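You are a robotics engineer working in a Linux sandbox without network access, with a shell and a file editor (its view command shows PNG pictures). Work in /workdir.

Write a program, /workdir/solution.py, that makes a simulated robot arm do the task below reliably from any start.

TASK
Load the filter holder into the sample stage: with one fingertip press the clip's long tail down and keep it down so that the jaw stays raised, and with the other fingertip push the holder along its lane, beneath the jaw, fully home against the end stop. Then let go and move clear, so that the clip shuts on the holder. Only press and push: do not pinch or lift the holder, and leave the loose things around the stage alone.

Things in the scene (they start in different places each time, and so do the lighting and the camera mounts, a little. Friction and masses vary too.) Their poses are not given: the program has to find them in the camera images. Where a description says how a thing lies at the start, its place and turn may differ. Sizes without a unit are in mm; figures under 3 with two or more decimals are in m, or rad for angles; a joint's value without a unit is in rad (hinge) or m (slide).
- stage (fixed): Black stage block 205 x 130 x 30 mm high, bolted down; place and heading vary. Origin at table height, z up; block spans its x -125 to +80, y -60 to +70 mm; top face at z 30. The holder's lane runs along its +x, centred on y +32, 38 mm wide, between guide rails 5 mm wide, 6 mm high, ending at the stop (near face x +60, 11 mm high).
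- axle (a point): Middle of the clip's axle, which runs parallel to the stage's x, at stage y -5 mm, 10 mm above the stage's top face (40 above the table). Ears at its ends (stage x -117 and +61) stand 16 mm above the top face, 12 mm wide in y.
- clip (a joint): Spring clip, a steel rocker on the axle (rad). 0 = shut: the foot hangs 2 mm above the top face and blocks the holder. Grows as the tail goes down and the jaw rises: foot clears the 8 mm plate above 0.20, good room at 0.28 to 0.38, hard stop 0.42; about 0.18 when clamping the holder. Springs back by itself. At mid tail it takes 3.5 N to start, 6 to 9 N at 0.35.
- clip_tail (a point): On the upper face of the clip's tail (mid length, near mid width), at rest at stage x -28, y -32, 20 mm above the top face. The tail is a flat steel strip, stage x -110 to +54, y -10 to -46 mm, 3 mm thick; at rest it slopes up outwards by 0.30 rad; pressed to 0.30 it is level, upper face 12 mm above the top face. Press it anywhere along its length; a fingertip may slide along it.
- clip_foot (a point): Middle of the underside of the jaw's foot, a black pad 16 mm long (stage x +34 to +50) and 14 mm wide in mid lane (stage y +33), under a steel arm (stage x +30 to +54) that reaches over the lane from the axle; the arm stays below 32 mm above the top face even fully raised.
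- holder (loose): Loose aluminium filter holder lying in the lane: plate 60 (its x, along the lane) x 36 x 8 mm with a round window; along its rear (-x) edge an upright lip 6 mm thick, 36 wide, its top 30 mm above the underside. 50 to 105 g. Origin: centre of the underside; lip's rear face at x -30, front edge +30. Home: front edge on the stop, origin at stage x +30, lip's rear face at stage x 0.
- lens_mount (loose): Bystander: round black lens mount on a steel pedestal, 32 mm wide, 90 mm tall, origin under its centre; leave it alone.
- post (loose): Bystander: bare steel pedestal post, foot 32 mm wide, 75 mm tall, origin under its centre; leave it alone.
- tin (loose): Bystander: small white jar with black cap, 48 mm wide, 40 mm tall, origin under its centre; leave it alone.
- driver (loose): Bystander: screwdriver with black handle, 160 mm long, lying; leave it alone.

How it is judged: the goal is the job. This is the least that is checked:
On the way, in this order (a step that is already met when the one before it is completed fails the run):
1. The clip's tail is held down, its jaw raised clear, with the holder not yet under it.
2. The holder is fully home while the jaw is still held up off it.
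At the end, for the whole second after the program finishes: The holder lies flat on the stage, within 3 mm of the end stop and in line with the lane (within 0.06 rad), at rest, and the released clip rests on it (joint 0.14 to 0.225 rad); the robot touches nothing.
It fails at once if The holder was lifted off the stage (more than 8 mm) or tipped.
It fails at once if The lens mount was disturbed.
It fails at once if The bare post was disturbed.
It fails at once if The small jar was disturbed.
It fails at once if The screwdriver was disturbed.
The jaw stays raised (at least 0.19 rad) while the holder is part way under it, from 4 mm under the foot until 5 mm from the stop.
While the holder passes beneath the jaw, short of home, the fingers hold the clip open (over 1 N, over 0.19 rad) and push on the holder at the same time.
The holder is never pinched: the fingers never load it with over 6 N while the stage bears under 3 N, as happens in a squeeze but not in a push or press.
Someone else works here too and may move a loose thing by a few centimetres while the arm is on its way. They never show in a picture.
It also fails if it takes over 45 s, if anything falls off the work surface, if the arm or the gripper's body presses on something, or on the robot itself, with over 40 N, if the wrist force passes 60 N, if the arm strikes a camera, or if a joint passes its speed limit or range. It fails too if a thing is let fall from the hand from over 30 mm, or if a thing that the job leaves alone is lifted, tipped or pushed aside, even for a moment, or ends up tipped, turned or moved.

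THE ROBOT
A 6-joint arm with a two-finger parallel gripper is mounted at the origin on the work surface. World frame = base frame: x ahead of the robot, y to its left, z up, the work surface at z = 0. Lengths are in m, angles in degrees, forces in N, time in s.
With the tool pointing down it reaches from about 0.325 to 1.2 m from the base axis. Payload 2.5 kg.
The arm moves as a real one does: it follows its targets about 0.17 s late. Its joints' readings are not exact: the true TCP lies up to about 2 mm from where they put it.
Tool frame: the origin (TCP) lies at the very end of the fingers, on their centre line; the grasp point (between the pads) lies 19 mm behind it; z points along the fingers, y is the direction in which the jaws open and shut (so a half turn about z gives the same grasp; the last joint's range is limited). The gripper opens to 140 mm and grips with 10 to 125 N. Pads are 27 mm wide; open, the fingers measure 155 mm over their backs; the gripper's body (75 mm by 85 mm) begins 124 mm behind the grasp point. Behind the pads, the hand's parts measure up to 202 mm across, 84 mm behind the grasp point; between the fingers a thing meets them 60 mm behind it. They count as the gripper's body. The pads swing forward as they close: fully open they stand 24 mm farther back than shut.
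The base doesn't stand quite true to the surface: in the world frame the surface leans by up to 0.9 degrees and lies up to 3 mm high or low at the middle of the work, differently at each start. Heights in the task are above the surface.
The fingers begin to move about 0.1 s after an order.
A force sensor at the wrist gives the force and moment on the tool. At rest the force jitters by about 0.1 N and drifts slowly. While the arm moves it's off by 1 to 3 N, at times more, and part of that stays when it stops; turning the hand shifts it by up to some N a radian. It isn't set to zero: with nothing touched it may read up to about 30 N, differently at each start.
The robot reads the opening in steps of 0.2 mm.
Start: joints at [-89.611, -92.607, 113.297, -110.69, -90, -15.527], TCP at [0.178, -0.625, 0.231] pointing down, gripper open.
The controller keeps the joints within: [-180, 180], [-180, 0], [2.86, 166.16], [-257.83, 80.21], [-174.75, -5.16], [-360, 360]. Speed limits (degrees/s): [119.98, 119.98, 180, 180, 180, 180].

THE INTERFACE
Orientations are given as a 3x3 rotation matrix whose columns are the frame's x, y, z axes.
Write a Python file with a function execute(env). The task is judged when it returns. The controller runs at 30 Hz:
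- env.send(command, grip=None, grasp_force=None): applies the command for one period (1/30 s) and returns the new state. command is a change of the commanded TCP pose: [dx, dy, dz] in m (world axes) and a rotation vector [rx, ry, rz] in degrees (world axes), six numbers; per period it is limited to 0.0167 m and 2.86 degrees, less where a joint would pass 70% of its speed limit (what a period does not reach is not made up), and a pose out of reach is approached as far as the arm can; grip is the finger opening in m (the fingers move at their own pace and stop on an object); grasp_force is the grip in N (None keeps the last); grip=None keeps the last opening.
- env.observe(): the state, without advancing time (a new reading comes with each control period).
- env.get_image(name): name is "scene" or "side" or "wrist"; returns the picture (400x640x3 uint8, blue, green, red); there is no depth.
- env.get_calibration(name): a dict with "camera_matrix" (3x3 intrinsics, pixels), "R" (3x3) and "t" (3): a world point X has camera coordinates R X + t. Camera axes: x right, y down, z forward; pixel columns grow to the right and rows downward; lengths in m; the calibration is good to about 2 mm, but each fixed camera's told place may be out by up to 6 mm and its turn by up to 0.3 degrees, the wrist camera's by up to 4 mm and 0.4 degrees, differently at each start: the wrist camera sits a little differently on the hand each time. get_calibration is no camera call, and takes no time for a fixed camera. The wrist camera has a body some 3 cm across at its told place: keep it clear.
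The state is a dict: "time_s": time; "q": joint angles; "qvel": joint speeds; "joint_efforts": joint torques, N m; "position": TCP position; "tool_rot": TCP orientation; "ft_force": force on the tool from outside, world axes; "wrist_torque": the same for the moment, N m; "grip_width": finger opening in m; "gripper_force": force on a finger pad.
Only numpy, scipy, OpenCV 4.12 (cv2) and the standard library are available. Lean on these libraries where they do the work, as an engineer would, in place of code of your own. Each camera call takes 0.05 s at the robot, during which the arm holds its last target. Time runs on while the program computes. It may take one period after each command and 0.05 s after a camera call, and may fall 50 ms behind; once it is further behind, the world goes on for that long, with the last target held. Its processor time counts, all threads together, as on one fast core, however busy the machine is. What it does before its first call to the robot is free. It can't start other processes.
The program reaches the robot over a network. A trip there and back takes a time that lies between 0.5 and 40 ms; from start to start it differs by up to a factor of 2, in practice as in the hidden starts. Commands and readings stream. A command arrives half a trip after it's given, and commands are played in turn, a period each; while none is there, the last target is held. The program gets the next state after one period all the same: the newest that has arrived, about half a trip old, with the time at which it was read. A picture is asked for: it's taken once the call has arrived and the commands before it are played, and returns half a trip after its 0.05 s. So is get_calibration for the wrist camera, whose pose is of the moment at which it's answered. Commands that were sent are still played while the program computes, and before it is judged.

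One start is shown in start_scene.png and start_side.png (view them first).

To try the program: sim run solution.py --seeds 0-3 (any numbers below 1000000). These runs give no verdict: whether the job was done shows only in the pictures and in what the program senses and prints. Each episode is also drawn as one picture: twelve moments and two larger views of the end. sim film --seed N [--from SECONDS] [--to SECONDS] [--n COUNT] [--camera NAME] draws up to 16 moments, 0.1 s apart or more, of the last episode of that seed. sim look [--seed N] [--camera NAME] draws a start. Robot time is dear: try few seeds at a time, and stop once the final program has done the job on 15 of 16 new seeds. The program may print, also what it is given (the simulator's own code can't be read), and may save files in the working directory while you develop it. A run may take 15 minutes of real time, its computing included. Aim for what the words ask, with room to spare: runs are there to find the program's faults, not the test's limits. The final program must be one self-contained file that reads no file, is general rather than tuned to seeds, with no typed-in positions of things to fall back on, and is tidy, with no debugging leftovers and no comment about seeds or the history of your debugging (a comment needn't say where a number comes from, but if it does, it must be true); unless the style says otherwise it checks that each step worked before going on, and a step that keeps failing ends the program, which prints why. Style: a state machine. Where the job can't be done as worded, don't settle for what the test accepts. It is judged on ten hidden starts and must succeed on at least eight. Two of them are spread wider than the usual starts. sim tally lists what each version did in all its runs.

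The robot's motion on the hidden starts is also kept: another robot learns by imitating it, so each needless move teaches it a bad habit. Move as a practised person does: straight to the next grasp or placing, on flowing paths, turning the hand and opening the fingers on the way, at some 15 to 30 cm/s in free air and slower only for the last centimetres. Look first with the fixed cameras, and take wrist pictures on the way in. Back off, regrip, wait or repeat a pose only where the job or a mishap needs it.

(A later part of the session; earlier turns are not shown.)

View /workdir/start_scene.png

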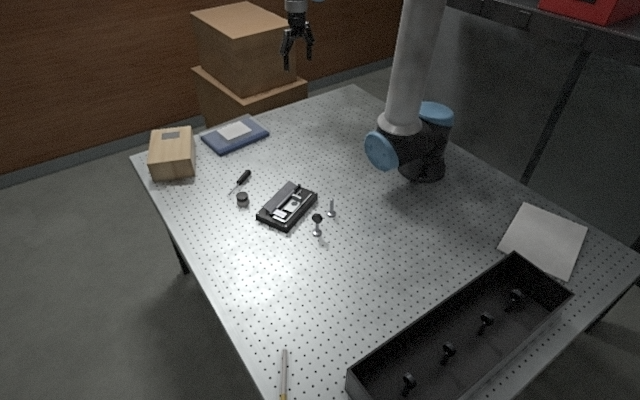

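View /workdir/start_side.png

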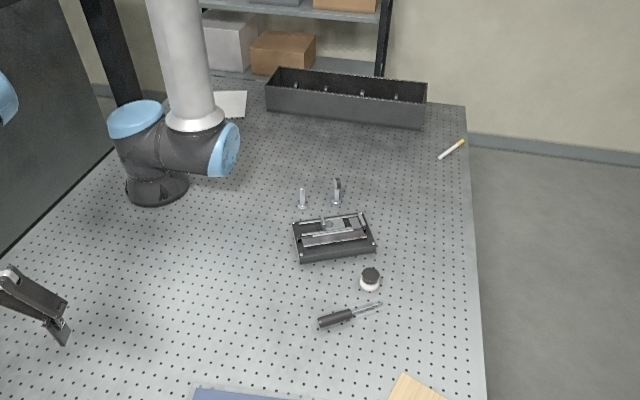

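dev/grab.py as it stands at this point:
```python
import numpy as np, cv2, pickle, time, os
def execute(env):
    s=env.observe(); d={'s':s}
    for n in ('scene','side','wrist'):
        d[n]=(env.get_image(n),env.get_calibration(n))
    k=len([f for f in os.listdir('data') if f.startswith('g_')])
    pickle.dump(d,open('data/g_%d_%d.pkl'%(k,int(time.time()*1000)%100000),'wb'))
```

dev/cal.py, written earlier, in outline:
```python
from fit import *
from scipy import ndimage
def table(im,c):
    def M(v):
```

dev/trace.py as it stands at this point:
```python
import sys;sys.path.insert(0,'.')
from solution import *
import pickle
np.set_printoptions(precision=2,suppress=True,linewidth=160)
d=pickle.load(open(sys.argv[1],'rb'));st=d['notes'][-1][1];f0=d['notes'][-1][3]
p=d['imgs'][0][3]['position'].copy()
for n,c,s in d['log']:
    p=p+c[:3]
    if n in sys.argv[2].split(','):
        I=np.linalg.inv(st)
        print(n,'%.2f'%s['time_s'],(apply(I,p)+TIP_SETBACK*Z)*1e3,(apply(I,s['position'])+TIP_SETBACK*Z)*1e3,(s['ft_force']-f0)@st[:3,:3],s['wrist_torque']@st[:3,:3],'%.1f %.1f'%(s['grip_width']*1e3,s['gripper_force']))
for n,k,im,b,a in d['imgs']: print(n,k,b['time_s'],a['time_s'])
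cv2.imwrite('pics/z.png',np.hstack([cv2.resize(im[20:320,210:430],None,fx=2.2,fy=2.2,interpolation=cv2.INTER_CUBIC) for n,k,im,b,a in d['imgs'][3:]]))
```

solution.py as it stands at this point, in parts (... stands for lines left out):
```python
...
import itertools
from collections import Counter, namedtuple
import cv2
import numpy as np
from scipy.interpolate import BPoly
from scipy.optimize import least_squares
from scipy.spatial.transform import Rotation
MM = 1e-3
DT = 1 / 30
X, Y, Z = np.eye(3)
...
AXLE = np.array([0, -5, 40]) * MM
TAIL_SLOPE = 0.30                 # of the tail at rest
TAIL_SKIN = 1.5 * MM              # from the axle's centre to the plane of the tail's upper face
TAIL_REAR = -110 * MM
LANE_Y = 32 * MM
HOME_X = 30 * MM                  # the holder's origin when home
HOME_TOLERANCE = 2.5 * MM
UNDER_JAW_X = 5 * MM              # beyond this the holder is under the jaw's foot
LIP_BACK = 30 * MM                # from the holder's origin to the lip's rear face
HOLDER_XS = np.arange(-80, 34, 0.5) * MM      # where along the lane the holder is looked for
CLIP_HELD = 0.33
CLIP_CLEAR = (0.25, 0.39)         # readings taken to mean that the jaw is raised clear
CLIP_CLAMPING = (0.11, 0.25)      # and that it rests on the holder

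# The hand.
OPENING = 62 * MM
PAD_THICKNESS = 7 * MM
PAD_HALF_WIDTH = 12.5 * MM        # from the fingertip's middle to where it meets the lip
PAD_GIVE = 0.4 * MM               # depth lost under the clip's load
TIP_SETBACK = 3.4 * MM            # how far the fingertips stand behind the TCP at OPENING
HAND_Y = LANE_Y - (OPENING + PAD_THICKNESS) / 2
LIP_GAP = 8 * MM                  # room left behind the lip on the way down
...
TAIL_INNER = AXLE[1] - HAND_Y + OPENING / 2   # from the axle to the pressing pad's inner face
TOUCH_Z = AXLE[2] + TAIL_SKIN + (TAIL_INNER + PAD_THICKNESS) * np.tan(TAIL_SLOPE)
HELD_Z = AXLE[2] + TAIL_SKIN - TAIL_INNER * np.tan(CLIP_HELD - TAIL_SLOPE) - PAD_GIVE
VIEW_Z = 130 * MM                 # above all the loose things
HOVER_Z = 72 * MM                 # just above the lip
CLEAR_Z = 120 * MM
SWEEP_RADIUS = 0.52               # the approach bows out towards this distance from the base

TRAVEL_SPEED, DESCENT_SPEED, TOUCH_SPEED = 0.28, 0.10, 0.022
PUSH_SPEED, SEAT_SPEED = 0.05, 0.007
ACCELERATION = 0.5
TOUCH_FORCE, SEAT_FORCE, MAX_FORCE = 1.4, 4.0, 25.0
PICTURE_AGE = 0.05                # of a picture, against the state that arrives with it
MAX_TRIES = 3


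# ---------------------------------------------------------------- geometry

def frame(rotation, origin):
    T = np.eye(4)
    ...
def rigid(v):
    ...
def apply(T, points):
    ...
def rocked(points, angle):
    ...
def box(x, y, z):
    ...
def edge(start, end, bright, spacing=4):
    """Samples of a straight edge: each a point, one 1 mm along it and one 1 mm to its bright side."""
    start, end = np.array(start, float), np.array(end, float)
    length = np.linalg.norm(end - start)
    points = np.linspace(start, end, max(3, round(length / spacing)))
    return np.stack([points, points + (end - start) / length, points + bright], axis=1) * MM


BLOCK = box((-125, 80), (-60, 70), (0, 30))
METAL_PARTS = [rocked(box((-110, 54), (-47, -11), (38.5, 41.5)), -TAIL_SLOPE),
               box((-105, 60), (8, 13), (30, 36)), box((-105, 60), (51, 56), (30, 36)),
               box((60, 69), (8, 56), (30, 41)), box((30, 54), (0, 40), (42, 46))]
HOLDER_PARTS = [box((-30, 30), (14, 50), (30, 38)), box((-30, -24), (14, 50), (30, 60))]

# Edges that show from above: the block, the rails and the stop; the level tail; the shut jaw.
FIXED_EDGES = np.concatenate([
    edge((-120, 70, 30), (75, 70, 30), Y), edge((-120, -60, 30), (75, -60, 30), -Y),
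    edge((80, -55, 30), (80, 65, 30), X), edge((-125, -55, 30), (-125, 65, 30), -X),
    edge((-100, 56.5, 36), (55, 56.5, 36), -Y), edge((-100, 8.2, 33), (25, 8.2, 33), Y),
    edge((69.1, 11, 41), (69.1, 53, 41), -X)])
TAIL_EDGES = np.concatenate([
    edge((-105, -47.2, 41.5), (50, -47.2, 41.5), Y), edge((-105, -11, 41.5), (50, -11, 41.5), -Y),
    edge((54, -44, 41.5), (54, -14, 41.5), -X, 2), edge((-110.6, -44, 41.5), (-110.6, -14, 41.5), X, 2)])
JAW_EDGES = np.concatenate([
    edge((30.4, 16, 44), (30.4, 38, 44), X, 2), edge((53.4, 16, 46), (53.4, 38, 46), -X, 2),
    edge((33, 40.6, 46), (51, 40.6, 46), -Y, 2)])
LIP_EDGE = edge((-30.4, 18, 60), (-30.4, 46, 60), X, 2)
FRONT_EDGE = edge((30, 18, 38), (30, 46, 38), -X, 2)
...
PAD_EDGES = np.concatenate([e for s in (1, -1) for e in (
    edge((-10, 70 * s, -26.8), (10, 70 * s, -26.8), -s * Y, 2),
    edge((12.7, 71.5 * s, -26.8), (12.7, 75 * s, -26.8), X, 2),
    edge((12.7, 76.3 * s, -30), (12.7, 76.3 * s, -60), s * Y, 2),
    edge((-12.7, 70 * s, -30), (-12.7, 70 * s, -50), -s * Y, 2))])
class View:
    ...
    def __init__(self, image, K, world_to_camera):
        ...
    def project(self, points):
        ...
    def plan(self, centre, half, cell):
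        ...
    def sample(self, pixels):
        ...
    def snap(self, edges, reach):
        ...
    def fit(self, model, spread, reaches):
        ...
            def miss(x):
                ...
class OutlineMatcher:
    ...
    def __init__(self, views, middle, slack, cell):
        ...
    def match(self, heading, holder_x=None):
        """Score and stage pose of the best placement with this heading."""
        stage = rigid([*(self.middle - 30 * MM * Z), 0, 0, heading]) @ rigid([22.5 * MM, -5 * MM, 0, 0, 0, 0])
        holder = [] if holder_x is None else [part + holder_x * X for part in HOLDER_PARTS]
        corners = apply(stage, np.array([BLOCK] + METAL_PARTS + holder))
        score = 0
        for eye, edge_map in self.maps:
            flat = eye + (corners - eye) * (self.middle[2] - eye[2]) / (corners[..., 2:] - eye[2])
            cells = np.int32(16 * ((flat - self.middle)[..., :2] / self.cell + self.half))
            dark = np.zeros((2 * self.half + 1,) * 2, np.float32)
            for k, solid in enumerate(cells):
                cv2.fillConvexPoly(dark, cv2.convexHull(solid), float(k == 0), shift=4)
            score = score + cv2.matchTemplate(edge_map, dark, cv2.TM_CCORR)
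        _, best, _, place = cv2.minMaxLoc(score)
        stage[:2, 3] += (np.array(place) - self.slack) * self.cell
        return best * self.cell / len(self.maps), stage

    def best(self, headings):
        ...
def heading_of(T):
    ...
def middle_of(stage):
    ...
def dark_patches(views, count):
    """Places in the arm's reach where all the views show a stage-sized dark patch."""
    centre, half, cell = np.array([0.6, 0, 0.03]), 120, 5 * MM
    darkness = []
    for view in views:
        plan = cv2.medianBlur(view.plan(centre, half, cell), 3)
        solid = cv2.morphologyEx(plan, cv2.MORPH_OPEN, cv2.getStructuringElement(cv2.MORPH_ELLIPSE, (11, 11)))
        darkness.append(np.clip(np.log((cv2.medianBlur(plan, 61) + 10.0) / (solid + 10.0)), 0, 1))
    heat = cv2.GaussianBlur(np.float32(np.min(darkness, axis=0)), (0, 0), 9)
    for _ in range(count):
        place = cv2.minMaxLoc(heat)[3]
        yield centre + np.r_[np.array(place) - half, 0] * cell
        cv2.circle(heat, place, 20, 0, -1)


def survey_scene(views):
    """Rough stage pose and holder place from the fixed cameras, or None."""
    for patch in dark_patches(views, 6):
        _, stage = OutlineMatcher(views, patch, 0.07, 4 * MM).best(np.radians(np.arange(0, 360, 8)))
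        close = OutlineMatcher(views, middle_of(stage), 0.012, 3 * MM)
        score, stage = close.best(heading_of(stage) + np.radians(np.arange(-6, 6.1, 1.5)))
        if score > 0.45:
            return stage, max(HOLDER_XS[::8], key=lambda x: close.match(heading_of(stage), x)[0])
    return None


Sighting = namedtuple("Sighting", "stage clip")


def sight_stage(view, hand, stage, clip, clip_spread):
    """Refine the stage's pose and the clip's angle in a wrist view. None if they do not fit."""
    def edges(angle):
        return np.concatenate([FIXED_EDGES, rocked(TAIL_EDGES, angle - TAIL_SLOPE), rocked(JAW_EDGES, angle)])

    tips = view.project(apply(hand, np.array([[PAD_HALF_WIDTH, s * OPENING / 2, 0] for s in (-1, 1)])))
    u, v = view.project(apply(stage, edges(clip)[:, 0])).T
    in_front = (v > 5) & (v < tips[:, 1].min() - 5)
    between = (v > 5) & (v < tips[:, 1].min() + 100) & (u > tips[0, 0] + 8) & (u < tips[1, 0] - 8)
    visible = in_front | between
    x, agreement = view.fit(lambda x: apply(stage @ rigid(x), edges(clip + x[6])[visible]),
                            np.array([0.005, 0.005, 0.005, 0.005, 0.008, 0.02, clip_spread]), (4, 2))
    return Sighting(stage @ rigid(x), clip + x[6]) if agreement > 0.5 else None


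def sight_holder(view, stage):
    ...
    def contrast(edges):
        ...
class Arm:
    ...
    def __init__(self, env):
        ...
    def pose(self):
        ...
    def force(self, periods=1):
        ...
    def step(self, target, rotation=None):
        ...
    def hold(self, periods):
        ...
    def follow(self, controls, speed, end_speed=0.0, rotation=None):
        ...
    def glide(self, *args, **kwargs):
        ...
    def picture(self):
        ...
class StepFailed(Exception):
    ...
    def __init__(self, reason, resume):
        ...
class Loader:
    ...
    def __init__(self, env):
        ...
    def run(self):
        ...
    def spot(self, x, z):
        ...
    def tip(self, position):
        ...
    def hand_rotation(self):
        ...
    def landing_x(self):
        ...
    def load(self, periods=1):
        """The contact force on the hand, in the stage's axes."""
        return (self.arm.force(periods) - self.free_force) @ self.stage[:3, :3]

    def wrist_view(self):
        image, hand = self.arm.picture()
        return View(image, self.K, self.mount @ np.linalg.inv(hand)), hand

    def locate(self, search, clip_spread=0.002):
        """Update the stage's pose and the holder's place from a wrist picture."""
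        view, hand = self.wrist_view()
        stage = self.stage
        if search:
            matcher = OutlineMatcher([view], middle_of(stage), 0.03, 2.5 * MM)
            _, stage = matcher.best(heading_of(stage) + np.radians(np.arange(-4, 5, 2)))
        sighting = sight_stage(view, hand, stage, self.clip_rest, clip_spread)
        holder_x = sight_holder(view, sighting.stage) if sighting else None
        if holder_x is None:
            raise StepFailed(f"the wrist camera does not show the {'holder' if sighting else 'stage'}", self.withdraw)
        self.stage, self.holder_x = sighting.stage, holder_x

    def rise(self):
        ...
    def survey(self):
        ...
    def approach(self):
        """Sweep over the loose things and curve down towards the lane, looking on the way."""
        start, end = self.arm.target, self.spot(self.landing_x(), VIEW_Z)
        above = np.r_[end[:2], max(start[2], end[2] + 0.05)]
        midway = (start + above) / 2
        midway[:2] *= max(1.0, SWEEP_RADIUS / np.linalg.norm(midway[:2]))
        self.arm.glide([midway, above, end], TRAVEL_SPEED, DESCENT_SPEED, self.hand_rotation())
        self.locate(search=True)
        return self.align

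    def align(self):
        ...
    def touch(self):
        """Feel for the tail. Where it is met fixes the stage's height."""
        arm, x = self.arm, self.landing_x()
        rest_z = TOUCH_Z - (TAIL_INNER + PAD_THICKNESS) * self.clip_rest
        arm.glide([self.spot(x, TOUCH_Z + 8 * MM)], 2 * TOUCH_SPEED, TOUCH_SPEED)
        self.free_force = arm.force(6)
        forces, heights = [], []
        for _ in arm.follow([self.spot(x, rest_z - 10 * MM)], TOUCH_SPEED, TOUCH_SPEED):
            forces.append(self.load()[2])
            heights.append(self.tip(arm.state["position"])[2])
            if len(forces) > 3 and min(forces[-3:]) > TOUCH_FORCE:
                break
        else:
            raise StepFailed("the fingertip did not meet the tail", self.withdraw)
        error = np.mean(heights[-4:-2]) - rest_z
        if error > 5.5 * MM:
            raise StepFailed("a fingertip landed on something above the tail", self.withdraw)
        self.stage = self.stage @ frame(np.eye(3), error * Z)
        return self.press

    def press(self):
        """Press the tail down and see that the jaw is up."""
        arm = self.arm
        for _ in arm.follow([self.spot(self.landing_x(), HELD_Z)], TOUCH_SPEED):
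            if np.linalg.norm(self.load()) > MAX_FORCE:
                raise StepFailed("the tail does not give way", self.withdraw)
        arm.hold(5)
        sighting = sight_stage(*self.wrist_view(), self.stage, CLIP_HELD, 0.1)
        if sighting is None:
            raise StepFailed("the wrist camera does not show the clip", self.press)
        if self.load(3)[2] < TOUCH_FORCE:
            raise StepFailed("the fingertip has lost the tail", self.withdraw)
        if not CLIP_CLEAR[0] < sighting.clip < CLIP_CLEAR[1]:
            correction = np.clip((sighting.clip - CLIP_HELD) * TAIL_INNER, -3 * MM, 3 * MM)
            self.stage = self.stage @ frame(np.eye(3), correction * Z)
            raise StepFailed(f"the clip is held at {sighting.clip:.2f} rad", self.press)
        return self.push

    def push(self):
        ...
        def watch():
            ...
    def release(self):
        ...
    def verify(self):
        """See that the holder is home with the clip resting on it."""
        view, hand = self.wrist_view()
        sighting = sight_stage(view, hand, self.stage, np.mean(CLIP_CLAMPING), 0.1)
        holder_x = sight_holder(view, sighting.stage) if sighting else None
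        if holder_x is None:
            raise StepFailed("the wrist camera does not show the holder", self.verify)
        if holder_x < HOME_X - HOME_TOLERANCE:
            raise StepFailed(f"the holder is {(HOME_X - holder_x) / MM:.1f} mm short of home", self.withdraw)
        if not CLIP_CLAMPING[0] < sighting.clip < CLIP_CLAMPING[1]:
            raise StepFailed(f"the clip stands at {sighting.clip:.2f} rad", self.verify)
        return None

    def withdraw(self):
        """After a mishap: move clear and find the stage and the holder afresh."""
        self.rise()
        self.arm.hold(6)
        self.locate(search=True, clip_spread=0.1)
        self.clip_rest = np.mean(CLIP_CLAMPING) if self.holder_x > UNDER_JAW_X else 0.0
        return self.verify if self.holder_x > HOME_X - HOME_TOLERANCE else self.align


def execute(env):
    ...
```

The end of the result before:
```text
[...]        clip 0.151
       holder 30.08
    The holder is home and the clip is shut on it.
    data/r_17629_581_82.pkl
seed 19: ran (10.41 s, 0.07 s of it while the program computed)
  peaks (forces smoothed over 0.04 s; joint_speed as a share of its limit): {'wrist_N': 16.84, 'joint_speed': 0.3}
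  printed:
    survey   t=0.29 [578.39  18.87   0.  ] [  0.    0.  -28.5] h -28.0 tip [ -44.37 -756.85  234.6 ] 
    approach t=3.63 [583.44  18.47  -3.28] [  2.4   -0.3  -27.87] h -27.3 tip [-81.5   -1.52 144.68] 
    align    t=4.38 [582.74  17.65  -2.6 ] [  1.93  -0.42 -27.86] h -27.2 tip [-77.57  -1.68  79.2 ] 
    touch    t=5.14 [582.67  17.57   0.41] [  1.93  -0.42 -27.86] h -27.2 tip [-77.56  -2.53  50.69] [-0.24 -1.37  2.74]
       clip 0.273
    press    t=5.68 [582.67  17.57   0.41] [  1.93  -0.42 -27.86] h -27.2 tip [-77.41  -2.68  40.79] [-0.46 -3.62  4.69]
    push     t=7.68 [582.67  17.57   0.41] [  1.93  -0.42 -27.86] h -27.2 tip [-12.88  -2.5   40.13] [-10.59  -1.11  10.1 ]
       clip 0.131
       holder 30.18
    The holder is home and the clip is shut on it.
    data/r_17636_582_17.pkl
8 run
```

```bash
cd /workdir; sed -i "s/        f='data\/r_.*/        f='data\/r_%d.pkl'%(time.time()*1e3%1e8);print(f)/" dev/tail.py; sim run dev/grab.py --seeds 14 | tail -1; f=$(ls -t data/g_* | head -1); python - $f <<'E'
import sys;sys.path.insert(0,'.')
from solution import *
import pickle
d=pickle.load(open(sys.argv[1],'rb'))
V=lambda p:View(p[0],p[1]['camera_matrix'],frame(p[1]['R'],p[1]['t']))
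vs=[V(d['scene']),V(d['side'])]
for p in dark_patches(vs,8):
    s1,s2=OutlineMatcher(vs,p,.07,.004).best(np.radians(np.arange(0,360,8)));s,T=OutlineMatcher(vs,middle_of(s2),.012,.003).best(heading_of(s2)+np.radians(np.arange(-6,6.1,1.5)))
    print(p,s1,s,T[:2,3],np.degrees(heading_of(T)))
cv2.imwrite('pics/z.png',np.hstack([d['scene'][0],d['side'][0]]))
import glob
ims=[]
for f in ['data/r_17600_565_25.pkl','data/r_17636_582_17.pkl','data/r_17629_581_82.pkl']:
    d=pickle.load(open(f,'rb'));ims+=[cv2.resize(im[20:280,230:420],None,fx=3,fy=3,interpolation=cv2.INTER_CUBIC) for n,k,im,b,a in d['imgs'] if k=='press'][:1]
cv2.imwrite('pics/z2.png',np.hstack(ims))
E
```

View /workdir/pics/z.png

View /workdir/pics/z2.png

```text
1 run
[0.065 0.065 0.03 ] 0.19957559204101563 0.20005581665039063 [ 0.03002206 -0.02229294] -40.00000000000003
[0.6  0.06 0.03] 0.476250244140625 0.4102307739257813 [0.67070071 0.06499098] 22.5
[0.7  0.09 0.03] 0.49396423339843754 0.41194216918945314 [0.67070071 0.06599098] 22.5
[ 0.    -0.015  0.03 ] 0.19648394775390626 0.18264939880371095 [ 0.04741273 -0.02536141] -91.50000000000001
[0.    0.145 0.03 ] 0.16682093811035156 0.15105235290527344 [0.0145 0.128 ] 0.0
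[ 0.1  -0.03  0.03] 0.19341854858398438 0.16874220657348632 [0.00678632 0.02885163] -152.0
[ 0.005 -0.115  0.03 ] 0.17344625854492188 0.17228073120117188 [ 0.01120756 -0.07465193] -127.99999999999997
[0.57 0.2  0.03] 0.1837447509765625 0.2331001968383789 [0.64941615 0.16558846] 113.99999999999999
```

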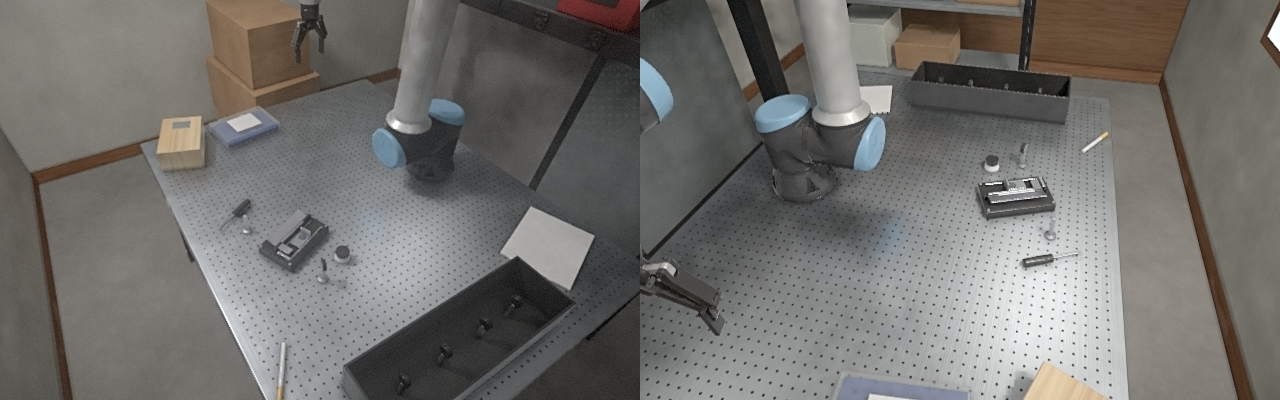

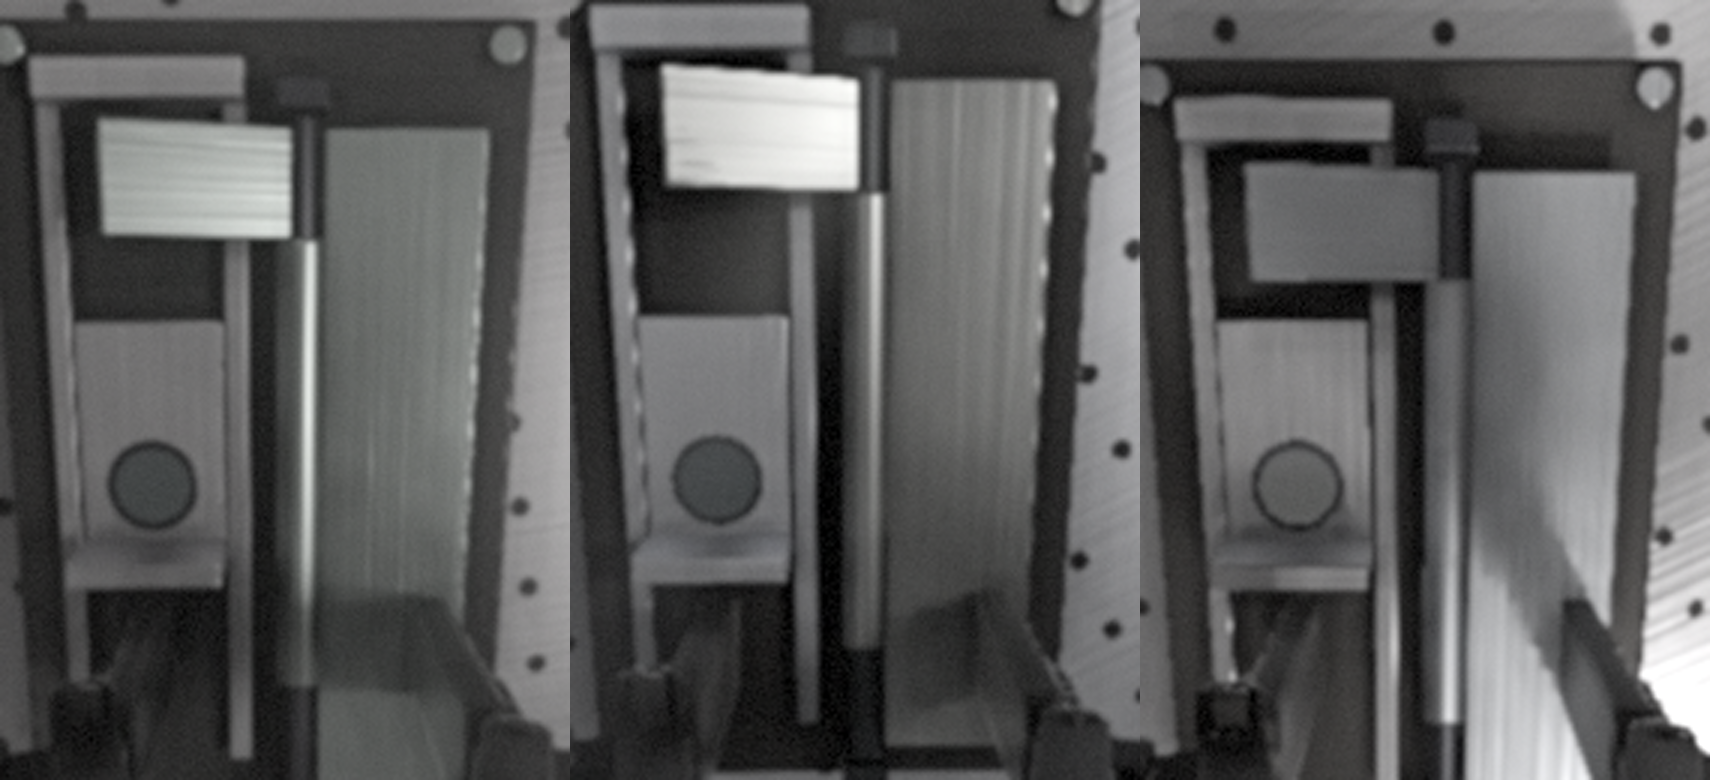

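```bash
cd /workdir; cat > dev/study.py <<'E'
import sys;sys.path.insert(0,'.')
from solution import *
import solution as S_,glob,pickle,os
from cal import table
np.set_printoptions(precision=2,suppress=True,linewidth=200)
H=lambda s:frame(s['tool_rot'],s['position'])
def load():
  out=[]
  for f in sorted(glob.glob('data/r_*')):
    d=pickle.load(open(f,'rb'));notes={n[0]:n for n in reversed(d['notes'])};tilt=None;seen=set()
    for n,k,im,b,a in d['imgs']:
        if k not in('approach','align','press','verify') or k in seen: continue
        seen.add(k)
        sh=max(0,1-.05/(a['time_s']-b['time_s']));hand=frame(b['tool_rot'] if sh<.5 else a['tool_rot'],b['position']+sh*(a['position']-b['position']))
        W=d['mount']@np.linalg.inv(hand)
        if tilt is None:
            Tt=table(im,{'camera_matrix':d['K'],'R':W[:3,:3],'t':W[:3,3]});tilt=(np.linalg.inv(W)@Tt)[:3,2]
        st=notes['align'][1].copy();x=st[:3,0]-tilt*(st[:3,0]@tilt);x/=np.linalg.norm(x);st[:3,:3]=np.c_[x,np.cross(tilt,x),tilt]
        tt=notes.get('touch',notes['press'])[1];zt=apply(tt,np.array([notes['align'][2]-.05,-.04,.052]))[2]
        clip={'approach':0,'align':0,'verify':.183,'press':.33-.04*((apply(np.linalg.inv(tt),a['position'])[2]+TIP_SETBACK)*1e3-40.2)}[k]
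        out.append(dict(f=f,k=k,im=im,K=d['K'],W=W,hand=hand,st=st,clip=clip,zt=zt,hx=notes['align'][2],survey=notes['survey'][1]))
  return out
if __name__=='__main__':
  D=load();pickle.dump(D,open('data/study.pk','wb'))
  def groups(E): 
    j=np.linalg.norm(np.diff(E[:,0],axis=0),axis=1)>.0046;b=np.linalg.norm(np.diff(E[:,2]-E[:,0],axis=0),axis=1)>1e-4
    return np.r_[0,np.cumsum(j|b)]
  ids=groups(np.concatenate([FIXED_EDGES,TAIL_EDGES,JAW_EDGES]));print('b+y b-y b+x b-x railo raili stop tailo taili t+x t-x arm-x arm+x tip',ids.max())
  for gam in (1,1.5,2.2):
    R=[];Zs=[]
    for d in D:
        v=View(d['im'],d['K'],d['W']);v.light=np.float32(255*(v.grey/255)**gam)
        E=np.concatenate([FIXED_EDGES,rocked(TAIL_EDGES,d['clip']-.3),rocked(JAW_EDGES,d['clip'])])
        uv=v.project(apply(d['st'],E[:,0]));vis=(uv[:,1]>5)&((uv[:,1]<208)|((abs(uv[:,0]-327)<35)&(uv[:,1]<310)))
        x,ag=v.fit(lambda x:apply(d['st']@rigid(x),E[vis]),np.array([.005,.005,.005,1e-7,1e-7,.02]),(4,2,2))
        T=d['st']@rigid(x);A=apply(T,E);q,n,ok=v.snap(A,2);uv=v.project(A);e=((q-uv[:,0])*n).sum(1)/((uv[:,2]-uv[:,0])*n).sum(1);ok&=vis
        R.append([np.median(e[(ids==k)&ok]) if ((ids==k)&ok).sum()>2 else np.nan for k in range(ids.max()+1)])
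        if d['k']=='align': Zs.append((d['zt']-apply(T,np.array([d['hx']-.05,-.04,.052]))[2])*1e3)
    R=np.array(R);ks=np.array([d['k'] for d in D]);print('gamma',gam,'touch-z',np.mean(Zs).round(2),np.std(Zs).round(2))
    for k in('approach','align','press','verify'): print('%8s'%k,np.nanmean(R[ks==k],0),np.nanstd(R[ks==k],0))
E
python dev/study.py 2>/dev/null
```

```text
b+y b-y b+x b-x railo raili stop tailo taili t+x t-x arm-x arm+x tip 22
gamma 1 touch-z 2.01 0.69
approach [-0.31 -0.74 -0.33 -0.44 -0.46 -0.63   nan   nan   nan   nan   nan   nan   nan   nan   nan   nan -0.53  0.05 -0.3  -0.45 -0.5  -0.58 -0.26] [0.25 0.32 0.12 0.29 0.13 0.18  nan  nan  nan  nan  nan  nan  nan  nan  nan  nan 0.11 0.68 0.21 0.41 0.27 0.22 0.12]
   align [-0.24 -0.46 -0.26 -0.31 -0.43 -0.57   nan   nan   nan   nan   nan   nan   nan   nan   nan   nan -0.54 -0.1  -0.25 -0.59 -0.38 -0.35 -0.13] [0.22 0.24 0.08 0.26 0.11 0.15  nan  nan  nan  nan  nan  nan  nan  nan  nan  nan 0.15 0.35 0.15 0.37 0.24 0.22 0.08]
   press [-0.24 -0.26 -0.23 -0.15 -0.4  -0.5    nan   nan   nan   nan   nan   nan   nan   nan   nan   nan -0.28 -0.4  -0.21 -0.58 -0.2  -0.13 -1.07] [0.1  0.12 0.08 0.13 0.12 0.1   nan  nan  nan  nan  nan  nan  nan  nan  nan  nan 0.13 0.29 0.09 0.17 0.18 0.26 0.02]
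  verify [-0.24 -0.47 -0.25 -0.23 -0.41 -0.65   nan   nan   nan   nan   nan   nan   nan   nan   nan   nan -0.44 -0.2  -0.1  -0.95  0.29 -0.38 -0.31] [0.21 0.29 0.11 0.16 0.15 0.21  nan  nan  nan  nan  nan  nan  nan  nan  nan  nan 0.12 0.32 0.17 0.25 0.29 0.23 0.19]
gamma 1.5 touch-z 2.02 0.61
approach [-0.14 -0.48 -0.17 -0.16 -0.24 -0.36   nan   nan   nan   nan   nan   nan   nan   nan   nan   nan -0.34  0.2  -0.14 -0.18 -0.29 -0.3  -0.09] [0.25 0.24 0.12 0.25 0.1  0.13  nan  nan  nan  nan  nan  nan  nan  nan  nan  nan 0.18 0.65 0.17 0.26 0.26 0.15 0.08]
   align [-0.11 -0.32 -0.16 -0.15 -0.26 -0.35   nan   nan   nan   nan   nan   nan   nan   nan   nan   nan -0.33  0.01 -0.16 -0.29 -0.17 -0.13 -0.  ] [0.18 0.19 0.1  0.15 0.08 0.11  nan  nan  nan  nan  nan  nan  nan  nan  nan  nan 0.18 0.33 0.15 0.25 0.23 0.14 0.07]
   press [-0.18 -0.14 -0.14 -0.05 -0.2  -0.34   nan   nan   nan   nan   nan   nan   nan   nan   nan   nan -0.13 -0.3  -0.16 -0.3  -0.02  0.02 -0.93] [0.09 0.11 0.07 0.1  0.09 0.06  nan  nan  nan  nan  nan  nan  nan  nan  nan  nan 0.12 0.26 0.08 0.12 0.16 0.22 0.06]
  verify [-0.14 -0.33 -0.1  -0.18 -0.18 -0.38   nan   nan   nan   nan   nan   nan   nan   nan   nan   nan -0.24 -0.07  0.05 -0.51  0.46 -0.35 -0.24] [0.16 0.24 0.09 0.1  0.13 0.16  nan  nan  nan  nan  nan  nan  nan  nan  nan  nan 0.12 0.31 0.14 0.22 0.29 0.23 0.17]
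gamma 2.2 touch-z 2.04 0.56
approach [ 0.09 -0.2   0.06  0.16 -0.   -0.08   nan   nan   nan   nan   nan   nan   nan   nan   nan   nan -0.1   0.37  0.03  0.11 -0.04 -0.05  0.09] [0.24 0.24 0.16 0.26 0.08 0.13  nan  nan  nan  nan  nan  nan  nan  nan  nan  nan 0.19 0.55 0.15 0.19 0.26 0.1  0.07]
   align [ 0.07 -0.14 -0.01  0.07 -0.08 -0.12   nan   nan   nan   nan   nan   nan   nan   nan   nan   nan -0.12  0.12 -0.04  0.01  0.04  0.08  0.16] [0.16 0.16 0.1  0.18 0.07 0.1   nan  nan  nan  nan  nan  nan  nan  nan  nan  nan 0.2  0.28 0.13 0.18 0.23 0.13 0.09]
   press [-0.06  0.   -0.02  0.14 -0.01 -0.17   nan   nan   nan   nan   nan   nan   nan   nan   nan   nan  0.03 -0.19 -0.04 -0.06  0.15  0.18 -0.82] [0.08 0.13 0.05 0.1  0.08 0.08  nan  nan  nan  nan  nan  nan  nan  nan  nan  nan 0.12 0.22 0.11 0.07 0.17 0.21 0.16]
  verify [ 0.01 -0.15  0.05  0.04  0.07 -0.1    nan   nan   nan   nan   nan   nan   nan   nan   nan   nan -0.03  0.06  0.23 -0.13  0.6  -0.26 -0.17] [0.12 0.2  0.07 0.09 0.12 0.15  nan  nan  nan  nan  nan  nan  nan  nan  nan  nan 0.16 0.25 0.16 0.16 0.29 0.23 0.16]
```

```bash
cd /workdir; python - <<'E'
s=open('solution.py').read()
def R(a,b):
    global s
    assert s.count(a)==1,a
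    s=s.replace(a,b)
R('''    x, agreement = view.fit(lambda x: apply(stage @ rigid(x), edges(clip + x[6])[visible]),
                            np.array([0.005, 0.005, 0.005, 0.005, 0.008, 0.02, clip_spread]), (4, 2))
    return Sighting(stage @ rigid(x), clip + x[6]) if agreement > 0.5 else None''',
'''
    def placed(x):
        # The lean across the lane is left out: it shows too faintly, and the stroke does not need it.
        return stage @ rigid([*x[:3], 0, *x[3:5]])

    x, agreement = view.fit(lambda x: apply(placed(x), edges(clip + x[5])[visible]),
                            np.array([0.005, 0.005, 0.005, 0.003, 0.02, clip_spread]), (4, 2))
    return Sighting(placed(x), clip + x[5]) if agreement > 0.5 else None''')
R("edge((33, 40.6, 46), (51, 40.6, 46), -Y, 2)","edge((33, 40.5, 43.5), (51, 40.5, 43.5), -Y, 2)")
R("error > 5.5 * MM","error > 6 * MM")
R('''            score = score + cv2.matchTemplate(edge_map, dark, cv2.TM_CCORR)
''','''            fit = cv2.matchTemplate(edge_map, dark, cv2.TM_CCORR)
            score = score + (fit + cv2.dilate(fit, np.ones((3, 3)))) / 2    # the views differ a little
''')
R('''    heat = cv2.GaussianBlur(np.float32(np.min(darkness, axis=0)), (0, 0), 9)
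''','''    heat = cv2.GaussianBlur(np.float32(np.min(darkness, axis=0)), (0, 0), 9)
    cv2.circle(heat, (half - round(centre[0] / cell), half), round(0.3 / cell), 0, -1)     # the robot's base
''')
a=s.index("    for patch in dark_patches");b=s.index("Sighting = ")
s=s[:a]+'''    matches = []
    for patch in dark_patches(views, 5):
        matches.append(OutlineMatcher(views, patch, 0.07, 4 * MM).best(np.radians(np.arange(0, 360, 8))))
        if matches[-1][0] > SURE_MATCH:
            break
    score, stage = max(matches, key=lambda m: m[0])
    if score < LEAST_MATCH:
        return None
    close = OutlineMatcher(views, middle_of(stage), 0.012, 3 * MM)
    _, stage = close.best(heading_of(stage) + np.radians(np.arange(-6, 6.1, 1.5)))
    return stage, max(HOLDER_XS[::8], key=lambda x: close.match(heading_of(stage), x)[0])


'''+s[b:]
R("MAX_TRIES = 3","SURE_MATCH, LEAST_MATCH = 0.6, 0.33           # outline scores of the stage in the fixed views\nMAX_TRIES = 3")
open('solution.py','w').write(s)
E
cat > dev/st2.py <<'E'
import sys;sys.path.insert(0,'.')
from solution import *
import pickle,glob,time
np.set_printoptions(precision=3,suppress=True,linewidth=200)
D=pickle.load(open('data/study.pk','rb'));out={}
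ag=[];of=View.fit
def ff(s,*a):
    r=of(s,*a);ag.append(r[1]);return r
View.fit=ff
for d in D:
    v=View(d['im'],d['K'],d['W']);k=d['k'];st=d['st'].copy();st[:3,:3]=Rotation.from_euler('z',heading_of(st)).as_matrix()
    if k=='approach': _,st=OutlineMatcher([v],middle_of(d['survey']),.03,.0025).best(heading_of(d['survey'])+np.radians(np.arange(-4,5,2)))
    else: st=prev
    o=sight_stage(v,d['hand'],st,{'press':.33,'verify':.18}.get(k,0),.1 if k in('press','verify') else .002);a=ag[-1]
    if k in('approach','align'): prev=o.stage
    out.setdefault(k,[]).append([o.clip-d['clip'],np.degrees(o.stage[2,0]-d['st'][2,0]),np.degrees(d['st'][2,0]),a,(sight_holder(v,o.stage)-(.03 if k=='verify' else d['hx']))*1e3])
for k,v in out.items(): print(k,'clip err, pitch err, pitch, agreement, holder err\n',np.array(v).T)
V=lambda p:View(p[0],p[1]['camera_matrix'],frame(p[1]['R'],p[1]['t']))
L=[[V(d['scene']),V(d['side'])] for d in (pickle.load(open(f,'rb')) for f in sorted(glob.glob('data/g_*')))]
for f in sorted(glob.glob('data/r_*'))[4:]:
    d=pickle.load(open(f,'rb'));L.append([V((im,d['cals'][n])) for n,k,im,b,a in d['imgs'][:2]])
for vs in L:
    T,h=survey_scene(vs)
    print(T[:2,3],round(np.degrees(heading_of(T))),round(h*1e3),np.array([OutlineMatcher(vs,p,.07,.004).best(np.radians(np.arange(0,360,8)))[0] for p in dark_patches(vs,5)]))
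E
python dev/st2.py
```

```text
approach clip err, pitch err, pitch, agreement, holder err
 [[ 0.017  0.002  0.005  0.004  0.047 -0.001  0.05   0.027  0.     0.043  0.05 ]
 [ 0.18   0.298 -0.38   0.116  0.028  0.071 -0.175 -0.18   0.279  0.09   0.051]
 [-0.379 -0.686  0.896 -0.117  0.532 -0.385 -0.614 -0.18   0.116  0.477  0.406]
 [ 0.983  0.98   0.984  0.972  0.942  0.983  0.907  0.905  0.98   0.982  0.898]
 [ 0.137  0.221  0.163  0.288  0.039  0.032 -0.149  0.025  0.04   0.066 -0.179]]
align clip err, pitch err, pitch, agreement, holder err
 [[ 0.007  0.002  0.001  0.003  0.025 -0.002  0.032  0.021  0.     0.019  0.051]
 [ 0.108  0.279 -0.202 -0.148  0.009  0.068 -0.123 -0.215  0.239  0.109  0.167]
 [-0.379 -0.686  0.896 -0.117  0.532 -0.385 -0.614 -0.18   0.116  0.477  0.406]
 [ 0.977  0.969  0.987  0.976  0.978  0.979  0.958  0.955  0.972  0.997  0.959]
 [ 0.164  0.239  0.237  0.232 -0.001  0.044 -0.071 -0.001  0.052 -0.034 -0.09 ]]
press clip err, pitch err, pitch, agreement, holder err
 [[ 0.007 -0.011 -0.01  -0.015 -0.021 -0.018  0.002 -0.047 -0.017  0.008 -0.01 ]
 [-0.035  0.161 -0.172  0.027 -0.051 -0.077 -0.202 -0.011  0.127 -0.032 -0.001]
 [-0.379 -0.686  0.896 -0.117  0.532 -0.385 -0.614 -0.18   0.116  0.477  0.406]
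 [ 0.983  0.934  0.955  0.933  0.954  0.931  0.973  0.987  0.956  0.944  0.974]
 [ 0.021 -0.044 -0.081  0.004 -0.303 -0.153 -0.295 -0.02  -0.265 -0.149 -0.481]]
verify clip err, pitch err, pitch, agreement, holder err
 [[-0.018 -0.012 -0.011 -0.05   0.011 -0.032 -0.018 -0.     0.005]
 [-0.102 -0.055 -0.101 -0.006 -0.094 -0.139 -0.024  0.046 -0.054]
 [-0.379 -0.686  0.532 -0.385 -0.614 -0.18   0.116  0.477  0.406]
 [ 0.975  0.908  0.956  0.927  0.982  0.982  0.927  0.982  0.975]
 [-0.566  0.078  0.321  0.269  0.162  0.217  0.061  0.046  0.118]]
[ 0.633 -0.088] -31 -16 [0.82  0.832 0.26  0.262 0.364]
[ 0.652 -0.109] -22 -24 [0.781 0.775 0.205 0.232 0.244]
[ 0.631 -0.091] -29 -32 [0.786 0.817 0.212 0.3   0.305]
[0.671 0.066] 22 -16 [0.596 0.621 0.211 0.183 0.175]
[0.502 0.232] 29 -28 [0.657 0.602 0.255 0.219 0.229]
[ 0.607 -0.183] 5 -36 [0.686 0.683 0.286 0.293 0.276]
[ 0.604 -0.139] -26 -20 [0.734 0.286 0.738 0.269 0.275]
[ 0.584 -0.064] -26 -20 [0.843 0.837 0.28  0.193 0.53 ]
[ 0.609 -0.082] -8 -12 [0.786 0.828 0.318 0.218 0.217]
[0.586 0.045] -17 -28 [0.75  0.741 0.235 0.218 0.255]
[ 0.66 -0.04] -13 -36 [0.74  0.734 0.28  0.264 0.3  ]
[0.538 0.149] 17 -12 [0.64  0.649 0.247 0.239 0.433]
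[0.626 0.049] 17 -16 [0.631 0.647 0.256 0.258 0.199]
[0.644 0.097] -20 -24 [0.696 0.693 0.272 0.287 0.19 ]
[0.549 0.105] -14 -36 [0.819 0.812 0.243 0.228 0.255]
[0.62  0.024] -28 -20 [0.681 0.664 0.576 0.186 0.22 ]
[0.569 0.027] -10 -20 [0.654 0.653 0.241 0.336 0.241]
[ 0.582 -0.002] -8 -32 [0.768 0.769 0.25  0.263 0.255]
[0.584 0.092] -27 -8 [0.654 0.693 0.33  0.668 0.19 ]
[0.579 0.019] -27 -28 [0.767 0.762 0.229 0.282 0.29 ]
```

```bash
cd /workdir; python - <<'E'
s=open('solution.py').read()
def R(a,b):
    global s
    assert s.count(a)==1,a
    s=s.replace(a,b)
R("stage, clip, clip_spread):","stage, clip):")
R("0.02, clip_spread]","0.02, 0.05]")
R("search, clip_spread=0.002)","search)")
R("self.clip_rest, clip_spread)","self.clip_rest)")
R("CLIP_HELD, 0.1)","CLIP_HELD)")
R("np.mean(CLIP_CLAMPING), 0.1)","CLIP_ON_HOLDER)")
R("search=True, clip_spread=0.1","search=True")
R("np.mean(CLIP_CLAMPING) if","CLIP_ON_HOLDER if")
R("CLIP_HELD = 0.33\n","CLIP_HELD, CLIP_ON_HOLDER = 0.33, 0.18\n")
R("(0.25, 0.39) ","(0.24, 0.39) ");R("(0.11, 0.25) ","(0.10, 0.25) ")
open('solution.py','w').write(s)
E
sed -i 's/,.1 if k in(.press.,.verify.) else .002)/)/; /^V=lambda/,$d' dev/st2.py; python dev/st2.py
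cat > dev/hook2.py <<'E'

def hook(L,r):
    lo=L.locate;n=[0]
    def locate(search):
        lo(search);n[0]+=1
        if n[0] in (1,3): L.holder_x+=.022 if n[0]==1 else 0
        if MODE==1 and n[0]==2: L.holder_x+=.022
    L.locate=locate
E
for m in 0 1; do (cat solution.py dev/tail.py dev/hook2.py; echo MODE=$m) > dev/fault.py; sim run dev/fault.py --seeds $((14+2*m)) | grep -v drawn; done
```

```text
approach clip err, pitch err, pitch, agreement, holder err
 [[ 0.035  0.013  0.015  0.025  0.062 -0.005  0.067  0.048  0.003  0.089  0.075]
 [ 0.213  0.276 -0.352  0.114 -0.007  0.071 -0.16  -0.179  0.271  0.011  0.02 ]
 [-0.379 -0.686  0.896 -0.117  0.532 -0.385 -0.614 -0.18   0.116  0.477  0.406]
 [ 0.983  0.983  0.981  0.972  0.942  0.983  0.904  0.905  0.98   0.982  0.904]
 [ 0.156  0.206  0.184  0.301  0.033  0.027 -0.119  0.042  0.036  0.038 -0.181]]
align clip err, pitch err, pitch, agreement, holder err
 [[ 0.026  0.009  0.007  0.017  0.043 -0.012  0.048  0.04   0.002  0.051  0.076]
 [ 0.083  0.256 -0.205 -0.156 -0.021  0.077 -0.165 -0.228  0.231  0.052  0.088]
 [-0.379 -0.686  0.896 -0.117  0.532 -0.385 -0.614 -0.18   0.116  0.477  0.406]
 [ 0.977  0.969  0.987  0.97   0.978  0.979  0.958  0.955  0.972  0.993  0.956]
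 [ 0.161  0.234  0.237  0.215 -0.003  0.042 -0.078  0.004  0.051 -0.056 -0.119]]
press clip err, pitch err, pitch, agreement, holder err
 [[ 0.007 -0.011 -0.01  -0.014 -0.021 -0.018  0.002 -0.046 -0.017  0.008 -0.01 ]
 [-0.038  0.156 -0.171  0.027 -0.055 -0.076 -0.205 -0.012  0.128 -0.036 -0.008]
 [-0.379 -0.686  0.896 -0.117  0.532 -0.385 -0.614 -0.18   0.116  0.477  0.406]
 [ 0.983  0.934  0.955  0.933  0.954  0.931  0.973  0.987  0.956  0.944  0.977]
 [ 0.019 -0.044 -0.078  0.004 -0.304 -0.15  -0.299 -0.02  -0.262 -0.151 -0.483]]
verify clip err, pitch err, pitch, agreement, holder err
 [[-0.018 -0.011 -0.01  -0.048  0.012 -0.032 -0.017 -0.     0.005]
 [-0.105 -0.057 -0.106 -0.011 -0.108 -0.142 -0.023  0.034 -0.059]
 [-0.379 -0.686  0.532 -0.385 -0.614 -0.18   0.116  0.477  0.406]
 [ 0.975  0.908  0.956  0.927  0.982  0.982  0.927  0.982  0.975]
 [-0.568  0.078  0.309  0.266  0.155  0.213  0.062  0.043  0.114]]
seed 14: ran (11.06 s, 0.12 s of it while the program computed)
  peaks (forces smoothed over 0.04 s; joint_speed as a share of its limit): {'wrist_N': 17.61, 'joint_speed': 0.27}
  printed:
    survey   t=0.36 [670.7   65.99   0.  ] [ 0.   0.  22.5] h -16.0 tip [-719.41 -450.03  234.61] 
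    approach t=3.81 [675.05  65.62  -3.21] [-0.   -0.33 22.87] h 4.1 tip [-72.91  -2.82 145.66] 
    align    t=4.62 [674.62  64.93  -2.05] [-0.   -0.36 22.79] h -18.2 tip [-46.62  -1.95  77.18] 
    align failed: the holder is not where the hand was aimed
    align    t=5.06 [674.69  64.93  -2.14] [-0.   -0.42 22.85] h -18.1 tip [-61.96  -2.3   71.9 ] 
    touch    t=5.89 [674.68  64.92   0.1 ] [-0.   -0.42 22.85] h -18.1 tip [-68.5   -2.65  50.78] [-0.39 -0.53  2.53]
       clip 0.31
    press    t=6.44 [674.68  64.92   0.1 ] [-0.   -0.42 22.85] h -18.1 tip [-68.28  -3.02  41.01] [-0.76 -2.35  4.84]
    push     t=8.34 [674.68  64.92   0.1 ] [-0.   -0.42 22.85] h -18.1 tip [-12.27  -2.66  40.32] [-10.97   0.03  10.33]
       clip 0.15
       holder 30.13
    The holder is home and the clip is shut on it.
    data/r_17888713.pkl
1 run
seed 16: stopped at 4.93 s: the force at the wrist passed 60 N (4.93 s, 0.07 s of it while the program computed)
  peaks (forces smoothed over 0.04 s; joint_speed as a share of its limit): {'wrist_N': 61.59, 'joint_speed': 0.3}
  printed:
    survey   t=0.35 [569.37  27.36  -0.  ] [ 0.   0.  -9.5] h -20.0 tip [-278.07 -708.05  234.6 ] 
    approach t=3.63 [565.31  24.44  -0.6 ] [ 0.    0.46 -9.39] h 3.4 tip [-68.38  -2.58 140.6 ] 
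    align    t=4.39 [565.28  24.74  -1.44] [ 0.    0.45 -9.43] h 3.1 tip [-48.07  -2.68  80.31] 
    touch    t=4.89 [565.28  24.74  -1.44] [ 0.    0.45 -9.43] h 3.1 tip [-46.81  -2.46  61.56] [-24.24   0.6   51.01]
    data/r_17922226.pkl
1 run
```

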